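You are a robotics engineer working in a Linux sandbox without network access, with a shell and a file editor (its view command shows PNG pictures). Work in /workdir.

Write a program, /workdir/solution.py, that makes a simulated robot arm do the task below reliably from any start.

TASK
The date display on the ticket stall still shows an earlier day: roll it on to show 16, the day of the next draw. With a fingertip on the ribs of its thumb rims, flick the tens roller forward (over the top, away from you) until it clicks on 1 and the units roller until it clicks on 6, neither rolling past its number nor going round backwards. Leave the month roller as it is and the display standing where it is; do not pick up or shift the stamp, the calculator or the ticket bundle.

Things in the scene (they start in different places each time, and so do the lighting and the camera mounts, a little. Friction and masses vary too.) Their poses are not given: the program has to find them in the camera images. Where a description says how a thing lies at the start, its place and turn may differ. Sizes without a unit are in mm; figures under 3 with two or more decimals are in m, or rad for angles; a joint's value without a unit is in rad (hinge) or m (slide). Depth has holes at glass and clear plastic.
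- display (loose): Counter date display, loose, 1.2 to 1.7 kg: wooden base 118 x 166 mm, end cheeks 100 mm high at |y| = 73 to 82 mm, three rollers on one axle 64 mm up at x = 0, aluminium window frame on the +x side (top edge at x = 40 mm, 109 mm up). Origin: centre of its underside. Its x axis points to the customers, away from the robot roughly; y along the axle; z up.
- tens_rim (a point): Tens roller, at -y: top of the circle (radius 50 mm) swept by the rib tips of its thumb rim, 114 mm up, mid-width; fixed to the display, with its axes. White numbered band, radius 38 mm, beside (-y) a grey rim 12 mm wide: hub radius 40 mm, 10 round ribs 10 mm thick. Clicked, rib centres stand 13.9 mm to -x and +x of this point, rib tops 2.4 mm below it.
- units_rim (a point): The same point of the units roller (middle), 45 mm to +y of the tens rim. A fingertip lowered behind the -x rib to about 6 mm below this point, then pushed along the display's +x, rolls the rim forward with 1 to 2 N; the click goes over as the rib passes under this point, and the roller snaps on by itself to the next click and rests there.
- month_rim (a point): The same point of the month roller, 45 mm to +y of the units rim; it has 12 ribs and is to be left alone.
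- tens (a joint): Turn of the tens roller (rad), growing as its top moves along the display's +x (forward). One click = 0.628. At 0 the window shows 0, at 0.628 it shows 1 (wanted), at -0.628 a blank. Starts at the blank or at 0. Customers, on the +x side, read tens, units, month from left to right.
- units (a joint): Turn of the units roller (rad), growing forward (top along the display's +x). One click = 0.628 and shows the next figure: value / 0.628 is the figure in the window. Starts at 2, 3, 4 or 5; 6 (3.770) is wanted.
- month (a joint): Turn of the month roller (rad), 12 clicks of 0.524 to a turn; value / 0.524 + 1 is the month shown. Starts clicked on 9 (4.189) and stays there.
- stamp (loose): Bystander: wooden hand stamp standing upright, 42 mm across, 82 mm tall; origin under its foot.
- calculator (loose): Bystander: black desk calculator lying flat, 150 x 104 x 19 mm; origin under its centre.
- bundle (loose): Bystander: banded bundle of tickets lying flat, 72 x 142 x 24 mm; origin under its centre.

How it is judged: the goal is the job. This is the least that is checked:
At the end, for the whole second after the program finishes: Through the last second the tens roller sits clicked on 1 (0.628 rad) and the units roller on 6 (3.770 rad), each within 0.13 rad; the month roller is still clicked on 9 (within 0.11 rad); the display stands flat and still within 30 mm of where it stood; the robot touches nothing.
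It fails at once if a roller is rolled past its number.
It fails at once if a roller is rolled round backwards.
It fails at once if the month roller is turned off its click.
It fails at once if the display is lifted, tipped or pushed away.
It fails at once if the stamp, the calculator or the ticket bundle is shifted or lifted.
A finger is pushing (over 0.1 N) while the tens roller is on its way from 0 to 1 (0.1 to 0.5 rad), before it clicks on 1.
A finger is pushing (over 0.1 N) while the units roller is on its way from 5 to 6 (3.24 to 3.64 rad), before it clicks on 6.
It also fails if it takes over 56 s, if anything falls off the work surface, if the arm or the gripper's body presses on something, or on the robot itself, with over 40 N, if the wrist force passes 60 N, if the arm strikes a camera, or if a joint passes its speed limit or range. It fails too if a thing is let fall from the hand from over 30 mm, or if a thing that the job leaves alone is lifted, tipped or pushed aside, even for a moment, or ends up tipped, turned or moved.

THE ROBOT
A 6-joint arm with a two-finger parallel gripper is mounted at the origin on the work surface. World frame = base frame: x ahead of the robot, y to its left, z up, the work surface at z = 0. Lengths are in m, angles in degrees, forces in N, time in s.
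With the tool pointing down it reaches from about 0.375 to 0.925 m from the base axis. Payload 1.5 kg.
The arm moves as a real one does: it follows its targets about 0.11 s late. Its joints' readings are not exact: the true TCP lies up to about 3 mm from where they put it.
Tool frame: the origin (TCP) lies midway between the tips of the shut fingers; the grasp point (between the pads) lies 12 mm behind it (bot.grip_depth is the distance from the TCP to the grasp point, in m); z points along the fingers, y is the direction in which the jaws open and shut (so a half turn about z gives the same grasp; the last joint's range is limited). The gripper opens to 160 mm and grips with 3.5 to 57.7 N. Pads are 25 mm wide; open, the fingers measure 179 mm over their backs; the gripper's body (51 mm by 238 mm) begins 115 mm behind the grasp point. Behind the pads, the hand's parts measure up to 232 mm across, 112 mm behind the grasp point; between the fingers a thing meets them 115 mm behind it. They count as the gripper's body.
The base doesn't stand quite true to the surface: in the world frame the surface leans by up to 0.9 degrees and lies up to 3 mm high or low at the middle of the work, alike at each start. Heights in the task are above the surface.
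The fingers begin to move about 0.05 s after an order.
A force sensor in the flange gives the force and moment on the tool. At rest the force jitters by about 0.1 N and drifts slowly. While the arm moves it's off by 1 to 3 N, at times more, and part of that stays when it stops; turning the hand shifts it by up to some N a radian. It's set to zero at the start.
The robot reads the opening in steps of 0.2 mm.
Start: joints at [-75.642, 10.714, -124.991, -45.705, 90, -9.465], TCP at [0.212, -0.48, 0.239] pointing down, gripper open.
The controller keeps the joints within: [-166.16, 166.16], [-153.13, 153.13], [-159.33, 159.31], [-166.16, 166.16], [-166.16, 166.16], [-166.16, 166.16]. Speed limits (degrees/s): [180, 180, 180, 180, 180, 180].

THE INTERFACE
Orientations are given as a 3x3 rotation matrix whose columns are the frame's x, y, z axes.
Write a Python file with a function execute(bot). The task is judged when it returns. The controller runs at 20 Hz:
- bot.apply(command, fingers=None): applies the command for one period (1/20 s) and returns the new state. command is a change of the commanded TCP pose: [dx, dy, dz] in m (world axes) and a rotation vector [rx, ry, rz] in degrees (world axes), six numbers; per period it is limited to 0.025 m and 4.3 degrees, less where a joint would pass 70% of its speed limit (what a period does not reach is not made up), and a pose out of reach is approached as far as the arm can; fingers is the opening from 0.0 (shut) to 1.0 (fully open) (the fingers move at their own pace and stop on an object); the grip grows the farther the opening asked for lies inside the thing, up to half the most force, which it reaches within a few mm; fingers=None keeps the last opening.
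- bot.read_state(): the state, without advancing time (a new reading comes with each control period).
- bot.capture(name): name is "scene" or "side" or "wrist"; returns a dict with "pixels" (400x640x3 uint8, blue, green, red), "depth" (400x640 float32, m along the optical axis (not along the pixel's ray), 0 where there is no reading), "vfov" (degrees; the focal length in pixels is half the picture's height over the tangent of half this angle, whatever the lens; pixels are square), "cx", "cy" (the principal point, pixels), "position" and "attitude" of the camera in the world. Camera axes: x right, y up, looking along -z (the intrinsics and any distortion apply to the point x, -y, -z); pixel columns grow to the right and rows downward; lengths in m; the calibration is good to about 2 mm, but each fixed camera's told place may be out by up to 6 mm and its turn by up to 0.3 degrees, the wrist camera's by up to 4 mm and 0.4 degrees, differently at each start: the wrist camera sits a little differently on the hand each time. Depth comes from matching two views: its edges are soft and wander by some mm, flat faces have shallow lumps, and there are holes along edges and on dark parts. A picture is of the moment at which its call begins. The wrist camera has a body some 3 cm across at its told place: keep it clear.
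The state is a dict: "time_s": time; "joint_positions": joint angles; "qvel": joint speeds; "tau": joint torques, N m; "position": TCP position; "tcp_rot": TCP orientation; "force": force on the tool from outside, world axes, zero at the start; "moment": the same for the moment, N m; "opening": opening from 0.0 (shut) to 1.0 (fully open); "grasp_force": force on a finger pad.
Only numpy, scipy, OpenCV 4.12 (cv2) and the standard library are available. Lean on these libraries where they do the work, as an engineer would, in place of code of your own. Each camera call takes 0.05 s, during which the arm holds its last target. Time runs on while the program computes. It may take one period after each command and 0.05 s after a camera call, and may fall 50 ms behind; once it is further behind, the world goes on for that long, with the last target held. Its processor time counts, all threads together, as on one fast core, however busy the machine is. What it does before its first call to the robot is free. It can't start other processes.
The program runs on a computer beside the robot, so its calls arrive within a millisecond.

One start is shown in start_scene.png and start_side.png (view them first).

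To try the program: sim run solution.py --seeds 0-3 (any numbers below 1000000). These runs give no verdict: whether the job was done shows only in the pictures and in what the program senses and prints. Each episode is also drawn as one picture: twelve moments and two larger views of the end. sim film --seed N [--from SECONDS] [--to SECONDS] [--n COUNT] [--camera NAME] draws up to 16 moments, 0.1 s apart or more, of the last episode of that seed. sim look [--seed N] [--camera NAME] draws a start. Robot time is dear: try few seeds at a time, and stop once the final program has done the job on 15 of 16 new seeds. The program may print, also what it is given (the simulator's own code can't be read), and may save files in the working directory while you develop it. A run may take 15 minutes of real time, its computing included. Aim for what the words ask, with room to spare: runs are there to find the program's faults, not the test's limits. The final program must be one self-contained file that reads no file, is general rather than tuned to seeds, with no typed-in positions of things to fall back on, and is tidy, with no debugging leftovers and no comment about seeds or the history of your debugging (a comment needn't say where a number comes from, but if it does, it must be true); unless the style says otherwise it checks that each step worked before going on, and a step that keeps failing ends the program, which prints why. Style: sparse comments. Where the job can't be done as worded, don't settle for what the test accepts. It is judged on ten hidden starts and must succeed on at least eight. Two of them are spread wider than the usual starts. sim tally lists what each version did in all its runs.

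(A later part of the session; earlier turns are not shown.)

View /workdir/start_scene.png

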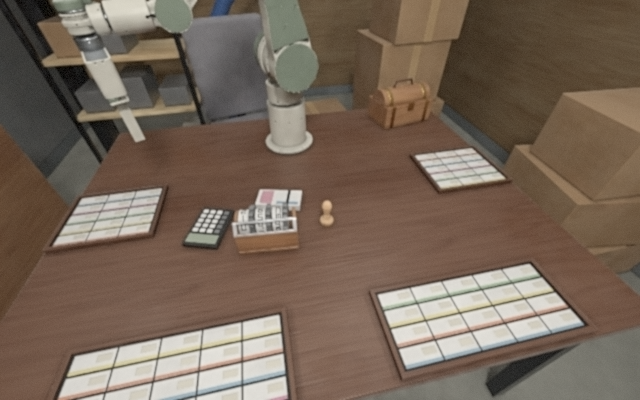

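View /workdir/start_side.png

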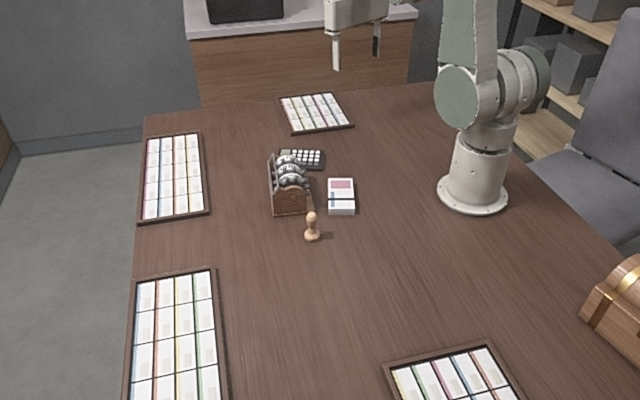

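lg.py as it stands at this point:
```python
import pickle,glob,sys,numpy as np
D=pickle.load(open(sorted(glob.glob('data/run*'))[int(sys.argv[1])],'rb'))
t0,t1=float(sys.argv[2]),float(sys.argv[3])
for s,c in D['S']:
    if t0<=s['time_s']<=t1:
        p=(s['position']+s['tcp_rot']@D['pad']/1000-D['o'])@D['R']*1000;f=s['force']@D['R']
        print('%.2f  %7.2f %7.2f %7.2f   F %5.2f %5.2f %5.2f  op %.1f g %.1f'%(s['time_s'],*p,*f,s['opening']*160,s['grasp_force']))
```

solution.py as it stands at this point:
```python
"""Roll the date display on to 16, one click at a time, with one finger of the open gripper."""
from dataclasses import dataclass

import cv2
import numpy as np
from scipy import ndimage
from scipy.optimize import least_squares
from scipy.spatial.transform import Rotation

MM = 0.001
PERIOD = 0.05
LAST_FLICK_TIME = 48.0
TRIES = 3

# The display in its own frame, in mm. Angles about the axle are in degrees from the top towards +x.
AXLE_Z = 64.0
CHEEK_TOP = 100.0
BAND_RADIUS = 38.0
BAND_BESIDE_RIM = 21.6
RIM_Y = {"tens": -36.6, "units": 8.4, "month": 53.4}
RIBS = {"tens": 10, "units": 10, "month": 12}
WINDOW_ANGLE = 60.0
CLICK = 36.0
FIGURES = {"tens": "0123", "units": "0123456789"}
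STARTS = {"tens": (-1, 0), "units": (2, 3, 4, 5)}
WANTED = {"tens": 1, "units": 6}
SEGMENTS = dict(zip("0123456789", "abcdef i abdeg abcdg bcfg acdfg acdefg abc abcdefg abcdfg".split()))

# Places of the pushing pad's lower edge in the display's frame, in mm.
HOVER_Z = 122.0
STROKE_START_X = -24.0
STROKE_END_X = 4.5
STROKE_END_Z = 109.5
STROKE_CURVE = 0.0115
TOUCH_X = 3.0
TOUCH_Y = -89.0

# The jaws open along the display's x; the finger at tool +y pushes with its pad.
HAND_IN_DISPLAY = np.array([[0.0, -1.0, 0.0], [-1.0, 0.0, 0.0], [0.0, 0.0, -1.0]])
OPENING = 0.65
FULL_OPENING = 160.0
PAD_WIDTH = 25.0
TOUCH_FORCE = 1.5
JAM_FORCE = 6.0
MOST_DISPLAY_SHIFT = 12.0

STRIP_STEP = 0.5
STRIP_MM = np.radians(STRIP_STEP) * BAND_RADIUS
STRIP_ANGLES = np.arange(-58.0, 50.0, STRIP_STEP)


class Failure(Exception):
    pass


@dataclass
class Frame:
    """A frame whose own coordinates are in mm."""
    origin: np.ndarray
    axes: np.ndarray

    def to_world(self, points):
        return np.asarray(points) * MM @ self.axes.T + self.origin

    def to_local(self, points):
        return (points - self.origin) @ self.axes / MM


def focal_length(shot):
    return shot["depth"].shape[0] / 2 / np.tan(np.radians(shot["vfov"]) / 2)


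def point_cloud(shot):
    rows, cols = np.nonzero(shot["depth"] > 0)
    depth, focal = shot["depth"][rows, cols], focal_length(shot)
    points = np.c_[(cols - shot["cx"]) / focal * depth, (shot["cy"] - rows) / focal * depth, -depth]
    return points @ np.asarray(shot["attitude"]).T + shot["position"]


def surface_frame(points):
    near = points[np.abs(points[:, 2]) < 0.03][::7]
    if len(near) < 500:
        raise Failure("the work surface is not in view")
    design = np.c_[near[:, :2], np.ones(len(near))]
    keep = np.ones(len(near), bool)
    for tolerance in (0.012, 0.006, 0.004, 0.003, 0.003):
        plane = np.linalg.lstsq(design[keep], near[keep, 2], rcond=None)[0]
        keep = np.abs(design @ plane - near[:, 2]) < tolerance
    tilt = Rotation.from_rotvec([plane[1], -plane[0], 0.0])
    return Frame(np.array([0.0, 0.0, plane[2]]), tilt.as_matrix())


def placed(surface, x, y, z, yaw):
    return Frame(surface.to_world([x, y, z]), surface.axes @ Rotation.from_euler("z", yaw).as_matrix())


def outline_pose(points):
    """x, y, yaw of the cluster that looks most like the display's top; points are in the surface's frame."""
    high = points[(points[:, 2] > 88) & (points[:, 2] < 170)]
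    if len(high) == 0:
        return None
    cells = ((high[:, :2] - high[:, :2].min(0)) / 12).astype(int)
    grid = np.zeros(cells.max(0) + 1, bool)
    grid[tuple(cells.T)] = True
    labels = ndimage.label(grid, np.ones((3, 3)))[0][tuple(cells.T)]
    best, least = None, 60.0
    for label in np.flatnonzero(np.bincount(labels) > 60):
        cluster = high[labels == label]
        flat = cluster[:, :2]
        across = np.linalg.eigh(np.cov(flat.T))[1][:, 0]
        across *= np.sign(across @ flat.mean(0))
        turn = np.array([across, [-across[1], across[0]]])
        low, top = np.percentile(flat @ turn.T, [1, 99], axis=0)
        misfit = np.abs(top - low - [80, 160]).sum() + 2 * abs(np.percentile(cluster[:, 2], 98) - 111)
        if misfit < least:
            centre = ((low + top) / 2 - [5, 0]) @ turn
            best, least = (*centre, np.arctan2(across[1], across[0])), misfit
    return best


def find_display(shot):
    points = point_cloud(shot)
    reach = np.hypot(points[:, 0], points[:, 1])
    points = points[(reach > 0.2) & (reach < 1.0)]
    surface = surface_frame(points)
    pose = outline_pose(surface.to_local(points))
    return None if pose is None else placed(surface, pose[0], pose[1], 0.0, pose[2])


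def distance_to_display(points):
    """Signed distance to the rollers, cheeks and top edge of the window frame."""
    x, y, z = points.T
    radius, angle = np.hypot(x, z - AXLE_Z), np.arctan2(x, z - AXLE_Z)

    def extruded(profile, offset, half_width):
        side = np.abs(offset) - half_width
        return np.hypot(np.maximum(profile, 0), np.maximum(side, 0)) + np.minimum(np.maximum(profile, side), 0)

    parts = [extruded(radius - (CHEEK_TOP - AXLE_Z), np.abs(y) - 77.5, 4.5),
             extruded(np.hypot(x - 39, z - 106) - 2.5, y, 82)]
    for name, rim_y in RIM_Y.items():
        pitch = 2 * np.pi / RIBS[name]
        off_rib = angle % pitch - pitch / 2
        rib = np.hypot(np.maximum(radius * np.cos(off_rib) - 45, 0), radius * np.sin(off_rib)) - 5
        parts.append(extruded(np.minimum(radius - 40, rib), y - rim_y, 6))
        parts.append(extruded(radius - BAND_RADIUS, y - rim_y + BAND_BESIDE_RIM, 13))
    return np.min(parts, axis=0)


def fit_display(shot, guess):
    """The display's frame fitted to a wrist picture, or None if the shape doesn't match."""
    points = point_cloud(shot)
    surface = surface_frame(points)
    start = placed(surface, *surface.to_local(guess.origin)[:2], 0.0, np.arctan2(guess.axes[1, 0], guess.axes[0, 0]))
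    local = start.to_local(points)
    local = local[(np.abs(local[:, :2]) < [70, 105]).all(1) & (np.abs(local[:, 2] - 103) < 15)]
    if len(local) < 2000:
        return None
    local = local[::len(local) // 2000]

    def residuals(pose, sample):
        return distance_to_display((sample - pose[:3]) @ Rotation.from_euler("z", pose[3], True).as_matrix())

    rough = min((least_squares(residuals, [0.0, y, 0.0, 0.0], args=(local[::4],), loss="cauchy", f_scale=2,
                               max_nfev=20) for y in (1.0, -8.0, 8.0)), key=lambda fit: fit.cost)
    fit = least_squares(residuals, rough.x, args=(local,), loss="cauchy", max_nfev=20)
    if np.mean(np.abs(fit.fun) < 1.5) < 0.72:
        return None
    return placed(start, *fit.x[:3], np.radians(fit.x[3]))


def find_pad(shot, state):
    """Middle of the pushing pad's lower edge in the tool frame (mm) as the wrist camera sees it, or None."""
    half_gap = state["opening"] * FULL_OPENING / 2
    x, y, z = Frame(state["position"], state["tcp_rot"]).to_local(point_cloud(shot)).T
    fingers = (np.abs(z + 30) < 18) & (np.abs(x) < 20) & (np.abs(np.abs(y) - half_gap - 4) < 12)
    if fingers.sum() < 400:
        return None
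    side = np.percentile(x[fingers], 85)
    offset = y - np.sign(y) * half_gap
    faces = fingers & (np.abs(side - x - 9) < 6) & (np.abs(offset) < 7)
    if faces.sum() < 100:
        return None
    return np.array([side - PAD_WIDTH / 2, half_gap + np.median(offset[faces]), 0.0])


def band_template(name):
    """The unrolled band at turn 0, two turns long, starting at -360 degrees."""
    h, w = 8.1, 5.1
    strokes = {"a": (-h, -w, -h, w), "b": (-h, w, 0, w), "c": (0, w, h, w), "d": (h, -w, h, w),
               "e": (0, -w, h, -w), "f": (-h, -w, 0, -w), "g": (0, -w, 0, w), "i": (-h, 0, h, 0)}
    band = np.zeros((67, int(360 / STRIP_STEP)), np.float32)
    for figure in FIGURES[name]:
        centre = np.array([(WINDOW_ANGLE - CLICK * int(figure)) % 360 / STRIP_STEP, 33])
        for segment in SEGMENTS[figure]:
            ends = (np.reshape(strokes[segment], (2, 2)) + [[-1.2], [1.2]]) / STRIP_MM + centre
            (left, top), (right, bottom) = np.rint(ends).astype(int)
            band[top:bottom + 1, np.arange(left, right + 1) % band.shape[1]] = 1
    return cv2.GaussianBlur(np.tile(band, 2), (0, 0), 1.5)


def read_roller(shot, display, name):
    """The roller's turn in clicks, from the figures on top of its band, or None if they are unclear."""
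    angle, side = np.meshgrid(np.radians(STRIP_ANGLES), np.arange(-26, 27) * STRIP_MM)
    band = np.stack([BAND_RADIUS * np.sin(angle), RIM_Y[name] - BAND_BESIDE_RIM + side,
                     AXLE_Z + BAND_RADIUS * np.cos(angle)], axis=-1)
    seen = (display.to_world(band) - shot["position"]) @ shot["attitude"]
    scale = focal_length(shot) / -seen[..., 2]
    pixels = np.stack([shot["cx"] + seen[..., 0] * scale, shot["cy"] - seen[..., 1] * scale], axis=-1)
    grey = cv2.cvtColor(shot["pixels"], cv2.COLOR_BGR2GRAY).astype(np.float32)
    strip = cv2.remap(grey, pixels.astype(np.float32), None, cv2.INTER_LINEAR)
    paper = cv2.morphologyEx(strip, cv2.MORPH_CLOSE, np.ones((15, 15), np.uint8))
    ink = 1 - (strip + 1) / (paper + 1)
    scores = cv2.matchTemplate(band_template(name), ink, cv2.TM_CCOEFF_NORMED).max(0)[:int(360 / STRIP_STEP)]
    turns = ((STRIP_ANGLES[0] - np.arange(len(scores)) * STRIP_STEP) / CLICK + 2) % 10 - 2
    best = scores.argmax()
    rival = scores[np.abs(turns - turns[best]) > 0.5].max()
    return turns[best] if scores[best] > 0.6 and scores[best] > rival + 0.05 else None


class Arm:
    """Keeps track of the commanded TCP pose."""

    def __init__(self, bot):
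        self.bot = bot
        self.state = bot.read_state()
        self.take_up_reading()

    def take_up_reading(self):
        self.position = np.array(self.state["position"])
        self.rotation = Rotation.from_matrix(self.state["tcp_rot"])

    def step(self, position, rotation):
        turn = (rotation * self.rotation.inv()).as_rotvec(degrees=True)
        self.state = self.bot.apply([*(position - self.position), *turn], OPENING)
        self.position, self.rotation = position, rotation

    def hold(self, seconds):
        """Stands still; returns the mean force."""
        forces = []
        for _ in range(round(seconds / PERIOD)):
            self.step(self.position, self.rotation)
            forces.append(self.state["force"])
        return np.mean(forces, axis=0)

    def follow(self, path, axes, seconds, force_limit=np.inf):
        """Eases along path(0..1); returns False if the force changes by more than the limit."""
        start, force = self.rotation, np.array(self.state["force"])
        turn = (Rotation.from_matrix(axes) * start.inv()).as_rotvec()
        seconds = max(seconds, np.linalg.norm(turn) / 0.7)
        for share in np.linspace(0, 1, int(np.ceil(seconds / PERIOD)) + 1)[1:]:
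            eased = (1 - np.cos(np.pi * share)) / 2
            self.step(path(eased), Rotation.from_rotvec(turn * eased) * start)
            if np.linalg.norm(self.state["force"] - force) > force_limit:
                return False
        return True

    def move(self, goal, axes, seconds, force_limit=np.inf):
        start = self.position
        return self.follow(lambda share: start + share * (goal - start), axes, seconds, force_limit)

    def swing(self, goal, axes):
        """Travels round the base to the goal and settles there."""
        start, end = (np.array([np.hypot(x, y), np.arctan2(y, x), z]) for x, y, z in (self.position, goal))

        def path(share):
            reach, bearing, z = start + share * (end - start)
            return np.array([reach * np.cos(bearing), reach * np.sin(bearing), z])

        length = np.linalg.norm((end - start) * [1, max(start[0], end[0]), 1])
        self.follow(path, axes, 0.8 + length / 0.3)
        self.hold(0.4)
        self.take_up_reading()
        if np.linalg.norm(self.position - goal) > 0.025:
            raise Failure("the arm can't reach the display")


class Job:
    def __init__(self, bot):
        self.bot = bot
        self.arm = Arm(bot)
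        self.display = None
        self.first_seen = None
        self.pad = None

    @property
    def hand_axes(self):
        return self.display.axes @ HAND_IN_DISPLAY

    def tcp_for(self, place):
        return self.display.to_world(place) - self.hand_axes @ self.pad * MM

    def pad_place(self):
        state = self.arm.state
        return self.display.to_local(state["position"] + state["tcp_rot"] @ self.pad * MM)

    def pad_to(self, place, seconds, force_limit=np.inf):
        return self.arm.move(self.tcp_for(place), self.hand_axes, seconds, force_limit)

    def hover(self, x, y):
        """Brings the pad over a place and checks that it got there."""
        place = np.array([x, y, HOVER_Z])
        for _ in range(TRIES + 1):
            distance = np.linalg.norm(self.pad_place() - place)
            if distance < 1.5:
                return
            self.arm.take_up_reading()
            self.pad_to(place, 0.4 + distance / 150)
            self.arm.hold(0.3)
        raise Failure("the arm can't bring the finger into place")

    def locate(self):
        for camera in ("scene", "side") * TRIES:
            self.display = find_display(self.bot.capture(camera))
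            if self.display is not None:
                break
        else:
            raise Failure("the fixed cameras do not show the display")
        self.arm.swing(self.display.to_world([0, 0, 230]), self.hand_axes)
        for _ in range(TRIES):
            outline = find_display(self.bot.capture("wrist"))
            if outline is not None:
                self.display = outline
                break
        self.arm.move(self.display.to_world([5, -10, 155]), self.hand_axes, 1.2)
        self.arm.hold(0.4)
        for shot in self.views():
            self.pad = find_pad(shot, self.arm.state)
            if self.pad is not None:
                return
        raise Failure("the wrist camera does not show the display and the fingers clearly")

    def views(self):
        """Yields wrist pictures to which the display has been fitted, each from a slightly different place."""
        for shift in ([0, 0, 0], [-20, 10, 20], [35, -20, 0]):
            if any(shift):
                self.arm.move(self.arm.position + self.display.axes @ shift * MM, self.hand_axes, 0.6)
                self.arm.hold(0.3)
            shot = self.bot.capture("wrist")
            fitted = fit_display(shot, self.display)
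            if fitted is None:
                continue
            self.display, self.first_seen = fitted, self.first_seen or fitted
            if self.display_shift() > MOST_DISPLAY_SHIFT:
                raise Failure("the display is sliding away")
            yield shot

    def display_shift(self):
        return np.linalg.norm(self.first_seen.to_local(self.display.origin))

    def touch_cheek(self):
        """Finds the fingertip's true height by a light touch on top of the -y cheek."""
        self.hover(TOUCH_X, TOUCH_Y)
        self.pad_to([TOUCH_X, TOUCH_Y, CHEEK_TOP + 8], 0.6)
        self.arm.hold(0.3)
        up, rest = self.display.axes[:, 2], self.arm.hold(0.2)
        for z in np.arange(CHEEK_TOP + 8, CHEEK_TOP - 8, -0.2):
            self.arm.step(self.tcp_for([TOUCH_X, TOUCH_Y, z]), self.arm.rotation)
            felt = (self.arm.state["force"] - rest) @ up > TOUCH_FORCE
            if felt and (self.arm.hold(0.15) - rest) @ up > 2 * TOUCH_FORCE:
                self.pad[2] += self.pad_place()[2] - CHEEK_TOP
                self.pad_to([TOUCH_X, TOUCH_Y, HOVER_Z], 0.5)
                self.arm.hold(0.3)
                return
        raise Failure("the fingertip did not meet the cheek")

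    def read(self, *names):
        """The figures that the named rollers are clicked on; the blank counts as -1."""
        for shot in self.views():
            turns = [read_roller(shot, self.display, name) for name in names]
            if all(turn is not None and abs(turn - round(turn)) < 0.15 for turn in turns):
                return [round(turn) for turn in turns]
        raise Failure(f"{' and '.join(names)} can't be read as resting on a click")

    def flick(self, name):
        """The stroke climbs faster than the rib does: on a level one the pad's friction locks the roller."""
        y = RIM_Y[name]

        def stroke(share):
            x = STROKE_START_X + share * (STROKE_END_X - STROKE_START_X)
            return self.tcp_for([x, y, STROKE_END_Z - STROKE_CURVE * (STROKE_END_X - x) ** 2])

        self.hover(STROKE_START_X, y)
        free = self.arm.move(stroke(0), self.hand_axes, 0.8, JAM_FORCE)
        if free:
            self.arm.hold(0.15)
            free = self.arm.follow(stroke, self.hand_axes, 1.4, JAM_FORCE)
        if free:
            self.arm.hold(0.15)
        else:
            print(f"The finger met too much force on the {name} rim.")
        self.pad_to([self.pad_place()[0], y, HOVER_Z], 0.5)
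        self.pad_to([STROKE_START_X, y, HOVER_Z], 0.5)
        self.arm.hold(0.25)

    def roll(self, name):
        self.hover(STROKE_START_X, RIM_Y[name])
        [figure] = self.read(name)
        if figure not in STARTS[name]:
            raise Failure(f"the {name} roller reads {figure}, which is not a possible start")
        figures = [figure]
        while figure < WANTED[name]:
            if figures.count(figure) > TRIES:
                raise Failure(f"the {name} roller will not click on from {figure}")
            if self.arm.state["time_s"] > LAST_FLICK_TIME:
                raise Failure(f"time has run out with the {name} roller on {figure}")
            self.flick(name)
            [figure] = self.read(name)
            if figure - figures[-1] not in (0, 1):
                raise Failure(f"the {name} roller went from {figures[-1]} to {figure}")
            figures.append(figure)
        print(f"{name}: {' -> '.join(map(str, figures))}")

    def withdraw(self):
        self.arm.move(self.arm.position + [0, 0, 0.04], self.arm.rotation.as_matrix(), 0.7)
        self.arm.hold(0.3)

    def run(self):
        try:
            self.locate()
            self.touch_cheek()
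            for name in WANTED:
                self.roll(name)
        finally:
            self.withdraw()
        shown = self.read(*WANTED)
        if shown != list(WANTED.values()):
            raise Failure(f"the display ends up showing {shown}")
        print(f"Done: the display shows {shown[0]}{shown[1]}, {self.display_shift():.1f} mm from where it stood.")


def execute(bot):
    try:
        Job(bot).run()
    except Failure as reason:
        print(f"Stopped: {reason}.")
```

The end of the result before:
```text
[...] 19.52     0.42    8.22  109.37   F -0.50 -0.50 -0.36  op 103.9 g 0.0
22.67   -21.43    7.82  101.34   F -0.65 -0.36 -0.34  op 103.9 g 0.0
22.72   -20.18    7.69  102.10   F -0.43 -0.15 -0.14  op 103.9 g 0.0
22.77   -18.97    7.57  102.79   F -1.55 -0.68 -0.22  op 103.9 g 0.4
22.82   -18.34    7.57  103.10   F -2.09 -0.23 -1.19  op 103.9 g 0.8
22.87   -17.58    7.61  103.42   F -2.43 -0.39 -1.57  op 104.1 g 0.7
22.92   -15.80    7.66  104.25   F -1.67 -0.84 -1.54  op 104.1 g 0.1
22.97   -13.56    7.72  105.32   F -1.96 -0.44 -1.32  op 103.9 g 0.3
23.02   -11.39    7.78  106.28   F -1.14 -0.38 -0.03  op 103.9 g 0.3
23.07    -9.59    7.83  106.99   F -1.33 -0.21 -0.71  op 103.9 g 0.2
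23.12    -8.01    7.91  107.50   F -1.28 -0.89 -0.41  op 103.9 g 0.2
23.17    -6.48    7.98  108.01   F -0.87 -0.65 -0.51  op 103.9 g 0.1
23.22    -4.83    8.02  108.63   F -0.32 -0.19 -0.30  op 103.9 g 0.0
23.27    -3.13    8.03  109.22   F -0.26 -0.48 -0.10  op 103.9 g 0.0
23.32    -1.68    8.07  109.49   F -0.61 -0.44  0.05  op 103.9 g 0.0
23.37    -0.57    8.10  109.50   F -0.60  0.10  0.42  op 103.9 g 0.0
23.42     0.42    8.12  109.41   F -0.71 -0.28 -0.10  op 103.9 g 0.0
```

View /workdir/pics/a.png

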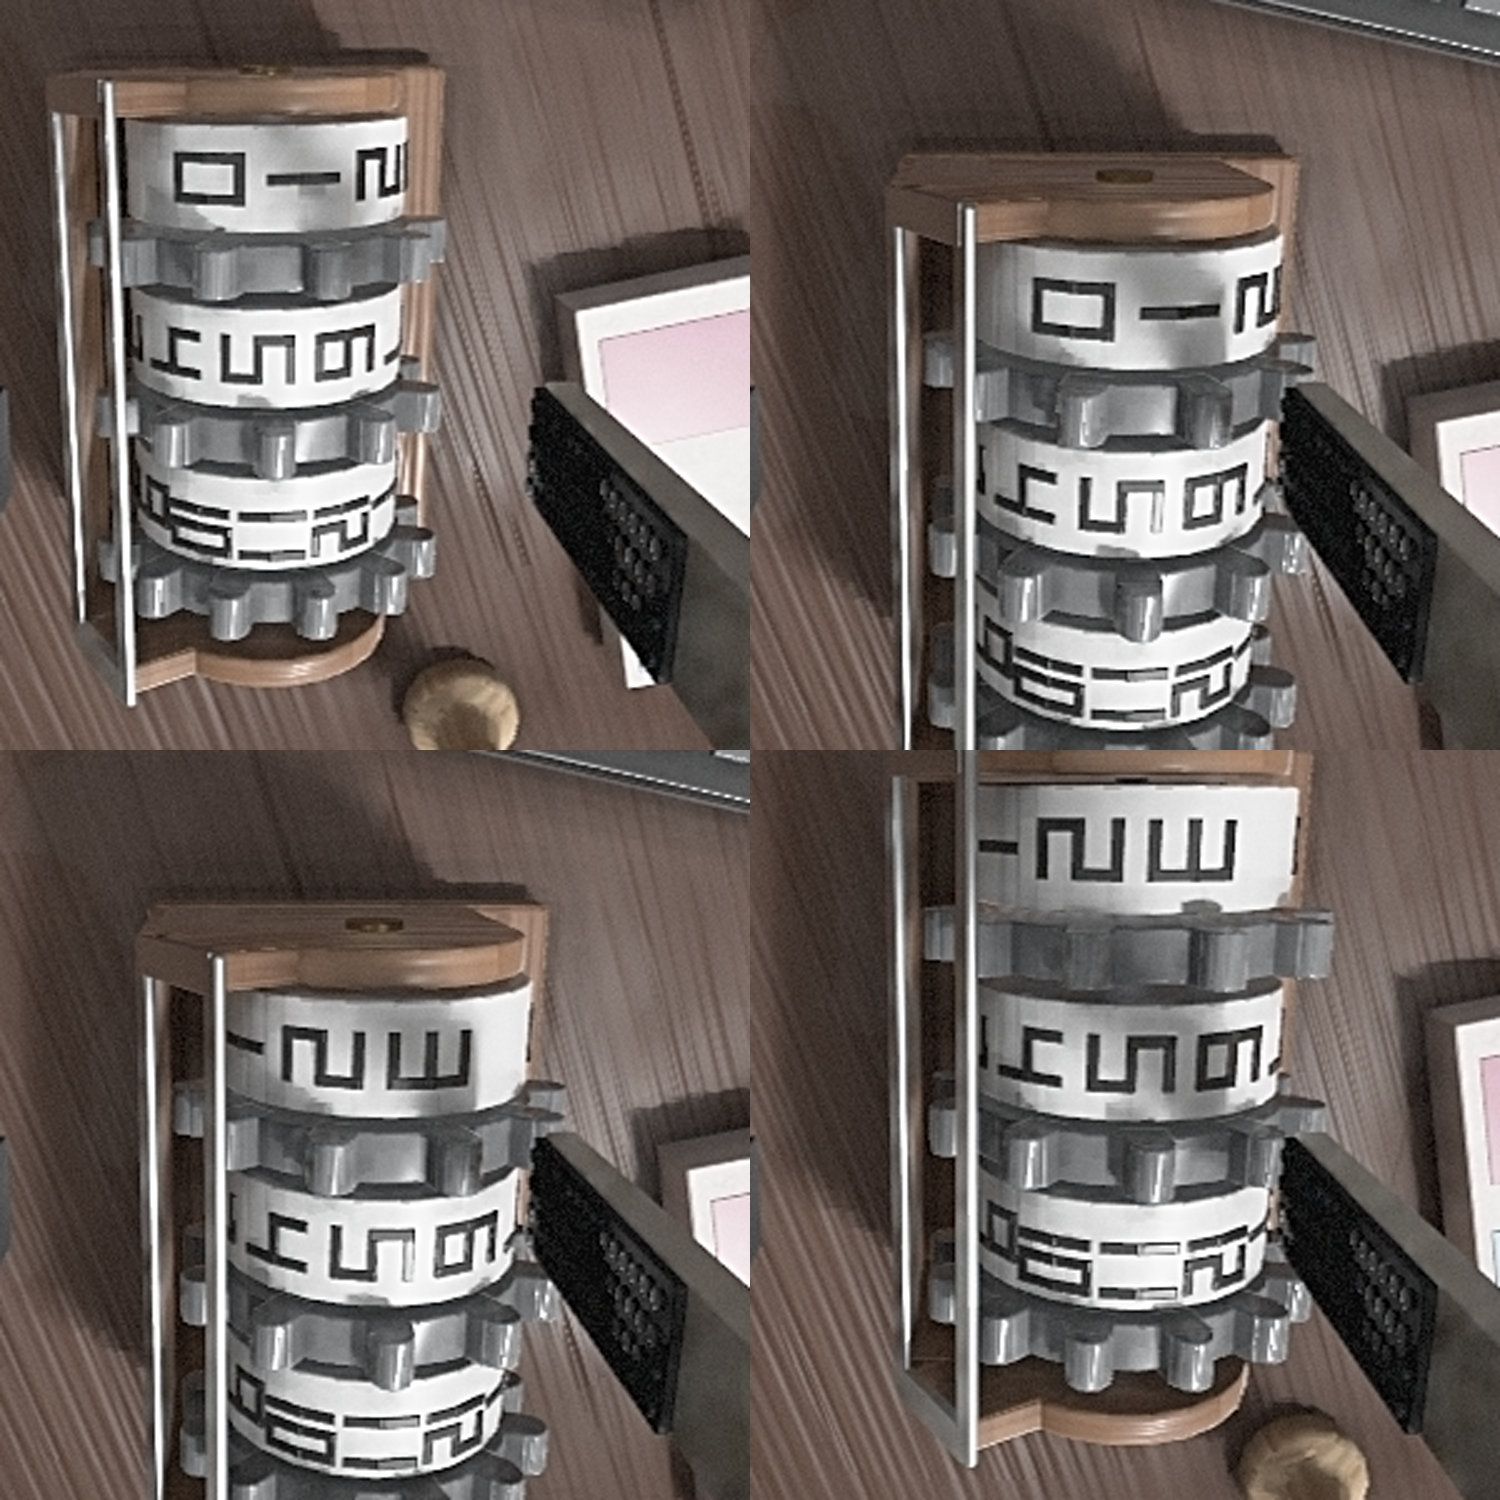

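```bash
cd /workdir; cat > exp.txt <<'E'

MOST_DISPLAY_SHIFT=200
def trial(j,name,label,pts,T):
    from scipy.interpolate import PchipInterpolator
    y=RIM_Y[name];pts=np.array(pts,float);f=PchipInterpolator(pts[:,0],pts[:,1])
    j.hover(pts[0,0],y)
    for shot in j.views(): a=read_roller(shot,j.display,name);break
    d0=j.display
    def stroke(u):
        x=pts[0,0]+u*(pts[-1,0]-pts[0,0]);return j.tcp_for([x,y,float(f(x))])
    j.arm.move(stroke(0),j.hand_axes,.8,6);rest=j.arm.hold(.3);n=len(j.bot.S)
    ok=j.arm.follow(stroke,j.hand_axes,T,14);j.arm.hold(.25)
    j.pad_to([j.pad_place()[0],y,HOVER_Z],.5)
    L=j.bot.S[n:-5]
    j.pad_to([-24,y,HOVER_Z],.6);j.arm.hold(.3)
    for shot in j.views(): b=read_roller(shot,j.display,name);break
    print(label,name,ok,np.round(a,2),'->',np.round(b,2),'shift',d0.to_local(j.display.to_world([0,y,0])).round(1)-[0,y,0])
    for s,c in L:
        p=d0.to_local(s['position']+s['tcp_rot']@j.pad*MM);F=(s['force']-rest)@d0.axes
        if s['grasp_force']>.03 or T<1 or np.linalg.norm(F)>1.3: print('    %6.1f %6.1f  F %5.1f %5.1f g %.2f'%(p[0],p[2],F[0],F[2],s['grasp_force']))
def run(j):
    j.locate();j.touch_cheek()
    P=[(x,109.5-.0115*(4.5-x)**2) for x in (-24,-19,-14,-9,-4,0,4.5)]
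    trial(j,'tens','front rib',[(4.5,107),(9,106.5),(15,105.3),(21.4,103.3),(26,102)],2.)
    trial(j,'tens','fast',[(-30,99.5)]+P,.5)
    trial(j,'units','slow',P,2.5)
    trial(j,'units','fast',[(-30,99.5)]+P,.5)
    j.withdraw()
Job.run=run
E
cat solution.py wrap.txt exp.txt > dev.py; sim run dev.py --seeds 3
```

```text
seed 3: ran (34.9 s, 1.05 s of it while the program computed)
  peaks (forces smoothed over 0.04 s; joint_speed as a share of its limit): {'wrist_N': 4.24, 'joint_speed': 0.26}
  printed:
    front rib tens True -0.96 -> 0.03 shift [-0.3  1.2  0. ]
          10.1  105.8  F  -0.7   0.1 g 0.31
          10.7  105.5  F  -1.2   0.9 g 0.67
          11.4  105.4  F  -2.3   1.6 g 1.16
          12.1  105.2  F  -1.3  -0.3 g 0.22
          13.0  104.9  F  -1.4  -0.1 g 0.48
          13.9  104.7  F  -1.7  -0.3 g 0.50
          14.7  104.4  F  -1.9  -0.5 g 0.48
          15.5  104.2  F  -1.5  -0.6 g 0.44
          16.4  104.0  F  -1.7  -0.3 g 0.38
          17.5  103.9  F  -1.4  -0.4 g 0.32
          18.4  103.7  F  -0.9  -0.2 g 0.26
          19.3  103.6  F  -1.0   0.2 g 0.22
          20.1  103.4  F  -1.1  -0.2 g 0.19
          20.9  103.1  F  -0.7  -0.1 g 0.15
          21.5  102.9  F  -0.8  -0.3 g 0.12
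          22.2  102.7  F  -1.0  -0.2 g 0.08
          22.8  102.5  F  -0.6   0.3 g 0.06
          23.4  102.3  F  -0.1   0.4 g 0.04
          25.7  101.7  F   0.3  -0.5 g 0.32
          25.9  101.7  F   0.7  -0.7 g 0.35
          26.1  101.6  F   0.8  -0.8 g 0.36
          26.1  101.7  F   0.7  -0.8 g 0.37
          26.1  101.7  F   0.9  -0.5 g 0.40
          26.1  101.7  F   0.9  -0.4 g 0.41
          26.0  101.7  F   0.9  -0.4 g 0.42
          26.1  101.7  F   0.9  -0.3 g 0.41
          26.0  101.7  F   0.9  -0.0 g 0.47
          25.8  101.7  F   1.0   0.2 g 0.60
          25.0  102.1  F   0.9  -1.0 g 0.36
          24.4  103.6  F   0.8  -2.1 g 0.31
    fast tens True 0.01 -> 1.01 shift [ 0.2 -0.2  0. ]
         -30.3   99.1  F  -0.1   0.2 g 0.00
         -30.3   99.1  F   0.0   0.4 g 0.00
         -30.0   99.0  F  -0.9  -0.2 g 0.00
         -28.3   99.0  F  -0.8  -0.6 g 0.00
         -25.2   99.7  F  -0.7  -1.0 g 0.00
         -20.5  101.8  F  -0.8  -1.2 g 0.00
         -14.6  104.7  F  -1.2  -1.0 g 0.29
          -8.5  107.2  F  -0.6  -0.9 g 0.22
          -3.1  108.9  F   0.6   0.5 g 0.08
           1.3  109.9  F   1.6   0.8 g 0.00
           3.9  110.0  F   1.3   0.4 g 0.00
           4.4  109.4  F   0.1   0.2 g 0.00
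           3.8  108.6  F  -0.7   0.0 g 0.00
           3.4  108.3  F  -0.2  -0.4 g 0.00
           3.7  108.7  F  -0.1  -0.2 g 0.00
           3.8  108.8  F  -0.0  -0.1 g 0.00
           3.6  108.5  F  -0.1  -0.3 g 0.00
           3.3  108.4  F  -0.2  -0.6 g 0.00
           3.1  109.0  F  -0.3  -0.8 g 0.00
           3.1  110.3  F  -0.6  -1.1 g 0.00
    slow units True 4.01 -> 5.0 shift [ 0.1  0.  -0. ]
         -17.9  103.5  F  -0.9  -1.1 g 0.38
         -17.6  103.6  F  -2.0  -0.9 g 0.74
         -17.2  103.8  F  -2.2  -1.9 g 1.03
         -16.3  104.1  F  -1.7  -2.1 g 0.48
         -14.8  105.1  F  -0.6  -0.8 g 0.41
         -13.3  105.9  F  -0.8  -1.0 g 0.35
         -12.4  106.3  F  -0.8  -1.2 g 0.32
         -11.6  106.8  F  -0.3  -0.8 g 0.29
         -10.6  107.3  F  -0.7  -1.2 g 0.28
          -9.6  107.7  F  -0.3  -1.0 g 0.23
          -8.7  107.9  F  -0.4  -0.2 g 0.20
          -7.8  108.0  F  -0.3  -0.6 g 0.18
          -7.1  108.1  F  -0.6  -0.2 g 0.16
          -6.2  108.2  F  -0.2  -0.4 g 0.11
          -5.4  108.4  F  -0.3  -0.8 g 0.08
          -4.6  108.5  F  -0.5  -0.6 g 0.04
          -1.4  109.0  F   0.9  -0.1 g 0.84
          -0.4  109.3  F   1.0   0.2 g 0.27
           0.1  109.3  F   0.3   0.4 g 0.18
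           0.4  109.1  F   0.1  -0.0 g 0.08
           3.2  110.2  F   0.0  -1.4 g 0.00
    fast units True 5.01 -> 6.01 shift [-0.  -0.1  0. ]
         -30.1   99.2  F   0.1  -0.1 g 0.00
         -30.1   99.2  F  -0.1  -0.3 g 0.00
         -29.8   99.1  F  -0.7  -0.2 g 0.00
         -28.2   99.1  F  -1.3  -1.2 g 0.00
         -25.0   99.8  F  -0.7  -1.9 g 0.00
         -20.3  101.9  F  -0.9  -1.3 g 0.00
         -14.3  104.9  F  -1.2  -0.6 g 0.49
          -8.3  107.3  F  -0.3  -0.1 g 0.34
          -2.8  109.1  F   0.4   0.0 g 0.09
           1.6  110.1  F   0.7   0.9 g 0.00
           4.1  110.1  F   0.8   0.4 g 0.00
           4.6  109.5  F   0.8  -0.1 g 0.00
           4.0  108.8  F  -0.3  -0.2 g 0.00
           3.6  108.5  F  -0.5  -0.5 g 0.00
           3.9  108.8  F   0.1   0.0 g 0.00
           4.0  108.9  F   0.2  -0.1 g 0.00
           3.8  108.6  F  -0.1  -0.4 g 0.00
           3.5  108.6  F  -0.2  -0.7 g 0.00
           3.2  109.1  F  -0.1  -0.8 g 0.00
           3.2  110.4  F  -0.1  -1.0 g 0.00
seed 3 drawn, picture: /workdir/pics/film_9_3.png
1 run
```

```bash
cd /workdir; python3 - <<'E'
s=open('solution.py').read()
def rep(a,b):
    global s
    assert s.count(a)==1,a
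    s=s.replace(a,b)
rep("""STROKE_START_X = -24.0
STROKE_END_X = 4.5
STROKE_END_Z = 109.5
STROKE_CURVE = 0.0115
TOUCH_X = 3.0
TOUCH_Y = -89.0
""","""TOUCH_X = 3.0
TOUCH_Y = -89.0
# The stroke, one place per period. It meets the rib briskly, so that the click lets go before the display can
# slide, and it climbs faster than the rib does, as on a level stroke the pad's friction locks the roller.
STROKE_X = np.array([-30, -28.5, -25, -19.5, -14, -10.5, -8.3, -6.3, -4.3, -2.3, -0.3, 1.7, 3.4, 4.5, 5])
STROKE_Z = np.maximum(109.5 - 0.0115 * (STROKE_X - 4.5) ** 2, 99.5)
""")
rep("""STARTS = {"tens": (-1, 0), "units": (2, 3, 4, 5)}""","""LOWEST_START = {"tens": -1, "units": 2}""")
rep("CLICK = 36.0\n","CLICK = 36.0\nON_CLICK = 0.15\n")
rep("BAND_RADIUS = 38.0\n","BAND_RADIUS = 38.0\nHUB_RADIUS = 40.0\nRIB_CIRCLE = 45.0\nRIB_RADIUS = 5.0\n")
rep("np.maximum(radius * np.cos(off_rib) - 45, 0), radius * np.sin(off_rib)) - 5","np.maximum(radius * np.cos(off_rib) - RIB_CIRCLE, 0), radius * np.sin(off_rib)) - RIB_RADIUS")
rep("np.minimum(radius - 40, rib)","np.minimum(radius - HUB_RADIUS, rib)")
rep("JAM_FORCE = 6.0\nMOST_DISPLAY_SHIFT = 12.0","JAM_FORCE = 8.0\nMOST_DISPLAY_SHIFT = 20.0")
a=s.index("    def follow(self");b=s.index("    def move(self")
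s=s[:a]+'''    def track(self, poses, force_limit=np.inf):
        """Takes one pose per period; returns False if the force changes by more than the limit."""
        force = np.array(self.state["force"])
        for position, rotation in poses:
            self.step(position, rotation)
            if np.linalg.norm(self.state["force"] - force) > force_limit:
                return False
        return True

    def follow(self, path, axes, seconds, force_limit=np.inf):
        start = self.rotation
        turn = (Rotation.from_matrix(axes) * start.inv()).as_rotvec()
        steps = int(np.ceil(max(seconds, np.linalg.norm(turn) / 0.7) / PERIOD))
        shares = (1 - np.cos(np.linspace(0, np.pi, steps + 1)[1:])) / 2
        return self.track(((path(share), Rotation.from_rotvec(turn * share) * start) for share in shares), force_limit)

'''+s[b:]
a=s.index("    def read(self, *names)");b=s.index("    def withdraw")
s=s[:a]+'''    def read(self, *names):
        """The turns of the named rollers in clicks; the blank counts as -1."""
        for shot in self.views():
            turns = [read_roller(shot, self.display, name) for name in names]
            if None not in turns:
                return turns
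        raise Failure(f"the figures of {' and '.join(names)} can't be read")

    def flick(self, name, past_click):
        """Rolls on to the next click. A roller that rests between clicks is met later in the stroke."""
        y = RIM_Y[name]
        xs = STROKE_X
        if past_click > ON_CLICK:
            behind_rib = RIB_CIRCLE * np.sin(np.radians(CLICK * (past_click - 0.5))) - RIB_RADIUS - 4
            xs = np.r_[behind_rib, xs[xs > behind_rib + 1]]
        places = [(x, y, np.interp(x, STROKE_X, STROKE_Z)) for x in xs]
        self.hover(xs[0], y)
        free = self.pad_to(places[0], 0.8, JAM_FORCE)
        if free:
            self.arm.hold(0.2)
            free = self.arm.track([(self.tcp_for(place), self.arm.rotation) for place in places[1:]], JAM_FORCE)
        if free:
            self.arm.hold(0.3)
        else:
            print(f"The finger met too much force on the {name} rim.")
        self.pad_to([self.pad_place()[0], y, HOVER_Z], 0.5)
        self.pad_to([STROKE_X[0], y, HOVER_Z], 0.6)
        self.arm.hold(0.25)

    def roll(self, name):
        self.hover(STROKE_X[0], RIM_Y[name])
        turns = self.read(name)
        if not LOWEST_START[name] - 0.7 < turns[0] < WANTED[name] + ON_CLICK:
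            raise Failure(f"the {name} roller reads {turns[0]:.1f}, which is not a possible start")
        misses = 0
        while turns[-1] < WANTED[name] - ON_CLICK:
            figure = int(np.floor(turns[-1] + ON_CLICK))
            if misses == TRIES:
                raise Failure(f"the {name} roller will not click on from {figure}")
            if self.arm.state["time_s"] > LAST_FLICK_TIME:
                raise Failure(f"time has run out with the {name} roller on {figure}")
            self.flick(name, turns[-1] - figure)
            turns += self.read(name)
            if not -ON_CLICK < turns[-1] - figure < 1 + ON_CLICK:
                raise Failure(f"the {name} roller went from {turns[-2]:.1f} to {turns[-1]:.1f}")
            misses = 0 if turns[-1] - figure > 1 - ON_CLICK else misses + 1
        print(f"{name}: " + " -> ".join(f"{turn:.2f}" for turn in turns))

'''+s[b:]
rep("""        shown = self.read(*WANTED)
        if shown != list(WANTED.values()):
            raise Failure(f"the display ends up showing {shown}")
        print(f"Done: the display shows {shown[0]}{shown[1]}, {self.display_shift():.1f} mm from where it stood.")
""","""        tens, units = self.read("tens", "units")
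        if max(abs(tens - WANTED["tens"]), abs(units - WANTED["units"])) > ON_CLICK:
            raise Failure(f"the rollers end up on {tens:.1f} and {units:.1f}")
        print(f"Done: the display shows {tens:.0f}{units:.0f}, {self.display_shift():.1f} mm from where it stood.")
""")
open('solution.py','w').write(s)
E
cat solution.py wrap.txt > dev.py; sim run dev.py --seeds 3,5,6,7; python3 ev.py 4;  for i in -4 -3; do python3 lg.py $i 12 19 | awk '$4<111 && $2>-29 && $2<4 && $3>-50'; echo; done
```

```text
seed 3: ran (30.25 s, 0.95 s of it while the program computed)
  peaks (forces smoothed over 0.04 s; joint_speed as a share of its limit): {'wrist_N': 4.71, 'joint_speed': 0.26}
  printed:
    tens: -1.00 -> 0.03 -> 1.03
    units: 4.01 -> 5.01 -> 6.00
    Done: the display shows 16, 0.5 mm from where it stood.
seed 5: ran (34.29 s, 0.89 s of it while the program computed)
  peaks (forces smoothed over 0.04 s; joint_speed as a share of its limit): {'wrist_N': 7.37, 'joint_speed': 0.31}
  printed:
    tens: -1.01 -> 0.00 -> 0.99
    units: 3.47 -> 4.00 -> 5.00 -> 5.99
    Done: the display shows 16, 0.2 mm from where it stood.
seed 6: ran (37.14 s, 1.09 s of it while the program computed)
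  peaks (forces smoothed over 0.04 s; joint_speed as a share of its limit): {'wrist_N': 7.86, 'joint_speed': 0.34}
  printed:
    tens: -1.00 -> -0.01 -> 0.99
    units: 1.99 -> 2.99 -> 3.99 -> 4.99 -> 5.99
    Done: the display shows 16, 0.2 mm from where it stood.
seed 7: ran (23.42 s, 0.57 s of it while the program computed)
  peaks (forces smoothed over 0.04 s; joint_speed as a share of its limit): {'wrist_N': 6.34, 'joint_speed': 0.35}
  printed:
    tens: -0.03 -> 0.99
    units: 4.99 -> 5.99
    Done: the display shows 16, 0.1 mm from where it stood.
seed 3 drawn, picture: /workdir/pics/film_13_3.png
seed 5 drawn, picture: /workdir/pics/film_13_5.png
seed 6 drawn, picture: /workdir/pics/film_13_6.png
seed 7 drawn, picture: /workdir/pics/film_13_7.png
4 run
data/run_17992156417.pkl o [0.485 0.149 0.   ] yaw -28.5 pad [-1.3 51.8 -1.5]
   scene [366, 222, 17] [ 2.9 -1.2 -0.8] -28.4
   wrist [3] [-1.5 -0.2  0.3] -29.4
  padpts 3666 1305
   inl [0.91 0.92 0.93 0.91 0.91 0.9 ] min score/margin [0.87 0.18]
   J [ -76.    9. -139.  -81.   89.   -9.] [   7.   33. -125.  -45.   90.  125.]
   stroke F [-1.5 -0.6 -1.7] [0.8 0.7 1.5] g 0.84 contact x -16.3 -4.5 g in 0.1..0.3rad 0.23
data/run_17992156479.pkl o [ 0.615 -0.149  0.002] yaw -5.9 pad [-0.8 53.  -2.2]
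   scene [357, 233, 7] [-0.6 -1.1 -3.8] -5.2
   wrist [9] [-1.9 -0.2  3.9] -6.5
  padpts 3826 1396
   inl [0.87 0.89 0.9  0.9  0.83 0.83 0.83 0.85] min score/margin [0.91 0.17]
   J [ -76.   11. -125.  -65.   89.   -9.] [ -20.   43. -102.  -42.   91.   76.]
   stroke F [-1.5 -1.  -2.6] [0.9 0.6 1. ] g 0.9 contact x -16.3 -3.3 g in 0.1..0.3rad 0.25
data/run_17992156526.pkl o [ 0.53   0.188 -0.001] yaw -19.3 pad [ 1.8 53.8  0.5]
   scene [347, 226, 5] [ 3.6 -1.1 -0. ] -18.1
   wrist [5] [-0.  -0.8  0.5] -20.1
  padpts 3643 1320
   inl [0.85 0.86 0.86 0.86 0.85 0.91 0.91 0.91 0.89] min score/margin [0.89 0.16]
   J [ -76.   11. -127.  -72.   89.   -9.] [  10.   36. -117.  -44.   90.  120.]
   stroke F [-1.9 -0.9 -1.7] [0.8 0.7 0.8] g 0.83 contact x -15.8 -4.9 g in 0.1..0.3rad 0.1
data/run_17992156572.pkl o [ 0.466 -0.139  0.002] yaw -18.5 pad [-1.2 54.  -3.8]
   scene [341, 224, 4] [ 4.8 -4.6 -2.7] -17.7
   wrist [3] [-0.9 -0.4  0.5] -19.2
  padpts 3680 1223
   inl [0.9  0.92 0.94 0.92 0.9  0.9  0.91 0.91 0.91 0.9 ] min score/margin [0.89 0.19]
   J [ -76.    7. -137.  -79.   89.   -9.] [ -25.   33. -125.  -45.   91.   83.]
   stroke F [-2.  -0.7 -2.2] [1.2 1.  1.5] g 1.09 contact x -16.8 -5.0 g in 0.1..0.3rad 0.22
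14.03   -26.76  -37.53   99.41   F -0.32 -1.70 -1.35  op 103.9 g 0.0
14.08   -22.38  -38.04  100.72   F -0.52 -2.23 -2.01  op 103.9 g 0.0
14.13   -16.27  -37.44  103.77   F -0.35 -2.22 -1.40  op 103.9 g 0.6
14.18   -11.19  -36.87  106.30   F  0.62 -2.07  0.03  op 103.9 g 0.3
14.23    -7.70  -36.57  107.90   F  0.84 -1.83  0.33  op 103.9 g 0.2
14.28    -5.82  -36.64  108.47   F  0.28 -1.19  0.08  op 103.9 g 0.1
14.33    -4.51  -36.93  108.54   F  0.53 -1.77 -0.42  op 103.9 g 0.0
14.38    -2.88  -37.18  108.70   F  0.49 -1.52 -1.09  op 103.9 g 0.0
14.43    -0.85  -37.07  109.20   F  0.44 -1.84 -0.69  op 103.9 g 0.0
14.48     1.43  -36.85  109.74   F  0.26 -1.79 -0.43  op 103.9 g 0.0
14.53     3.36  -36.75  109.96   F  0.83 -1.56 -0.42  op 103.9 g 0.0
15.08     3.99  -37.39  110.82   F  1.16 -1.59 -0.22  op 103.9 g 0.0
18.66   -26.82    7.35   99.21   F -0.03 -1.00 -1.50  op 103.9 g 0.0
18.71   -22.37    6.81  100.48   F -0.65 -2.12 -1.74  op 103.9 g 0.0
18.76   -16.23    7.38  103.50   F  0.29 -2.28 -1.94  op 103.9 g 0.8
18.81   -10.82    8.15  106.28   F  1.19 -1.55  0.02  op 103.9 g 0.3
18.86    -7.12    8.54  108.07   F  1.61 -1.37  1.18  op 103.9 g 0.1
18.91    -5.30    8.43  108.62   F  0.25 -2.24  0.44  op 103.9 g 0.1
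18.96    -4.07    7.91  108.56   F  0.54 -1.88 -0.66  op 103.9 g 0.0

13.68   -26.92  -37.52   98.70   F -0.97 -0.91 -1.37  op 103.9 g 0.0
13.73   -22.60  -37.60  100.28   F -1.35 -1.46 -2.49  op 103.9 g 0.0
13.78   -16.15  -37.89  103.68   F -0.77 -1.50 -0.86  op 103.9 g 0.8
13.83   -10.91  -38.07  106.41   F  0.33 -0.56 -1.10  op 103.9 g 0.9
13.88    -7.67  -38.06  107.81   F  0.03 -0.98 -0.55  op 103.9 g 0.3
13.93    -5.88  -37.86  108.25   F -0.35 -0.75 -0.23  op 103.9 g 0.1
13.98    -4.57  -37.42  108.17   F -0.71 -0.48 -0.61  op 103.9 g 0.1
14.03    -3.09  -37.11  108.09   F -0.99 -0.20 -0.63  op 103.9 g 0.0
14.08    -1.19  -36.97  108.23   F -0.85 -0.18 -0.70  op 103.9 g 0.0
14.13     0.93  -36.99  108.52   F -0.59 -0.30 -0.67  op 103.9 g 0.0
14.18     2.84  -37.02  108.75   F  0.09 -0.46 -0.39  op 103.9 g 0.0
14.68     3.77  -36.75  108.83   F -0.28 -0.46 -1.44  op 103.9 g 0.0
14.73     3.67  -36.68  110.01   F -0.23 -0.20 -0.98  op 103.9 g 0.0
17.18   -26.96  -36.79   98.75   F -0.60  0.18 -1.94  op 103.9 g 0.0
17.23   -22.62  -36.63  100.31   F -0.65 -0.89 -3.06  op 103.9 g 0.0
17.28   -16.18  -36.99  103.72   F -0.25 -1.02 -3.27  op 103.9 g 0.8
17.33   -10.82  -37.21  106.49   F  0.49 -0.95 -1.14  op 103.9 g 0.4
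17.38    -7.50  -37.36  108.03   F  0.12 -0.95 -0.32  op 103.9 g 0.2
17.43    -5.87  -37.25  108.35   F -0.26 -0.92 -0.39  op 103.9 g 0.1
17.48    -4.74  -36.97  108.17   F -0.15 -0.70 -0.93  op 103.9 g 0.1
17.53    -3.30  -36.76  108.07   F -0.37 -0.82 -1.31  op 103.9 g 0.0
17.58    -1.36  -36.76  108.24   F -0.08 -0.42 -0.81  op 103.9 g 0.0
17.63     0.75  -36.83  108.52   F  0.44 -0.81 -0.61  op 103.9 g 0.0
17.68     2.70  -36.95  108.79   F  0.80 -0.37 -0.06  op 103.9 g 0.0
17.73     3.98  -36.99  108.90   F  0.72 -0.24 -0.64  op 103.9 g 0.0
18.18     3.64  -36.71  108.90   F  0.66 -1.02 -1.38  op 103.9 g 0.0
18.23     3.50  -36.68  110.06   F  0.66 -0.64 -1.14  op 103.9 g 0.0
```

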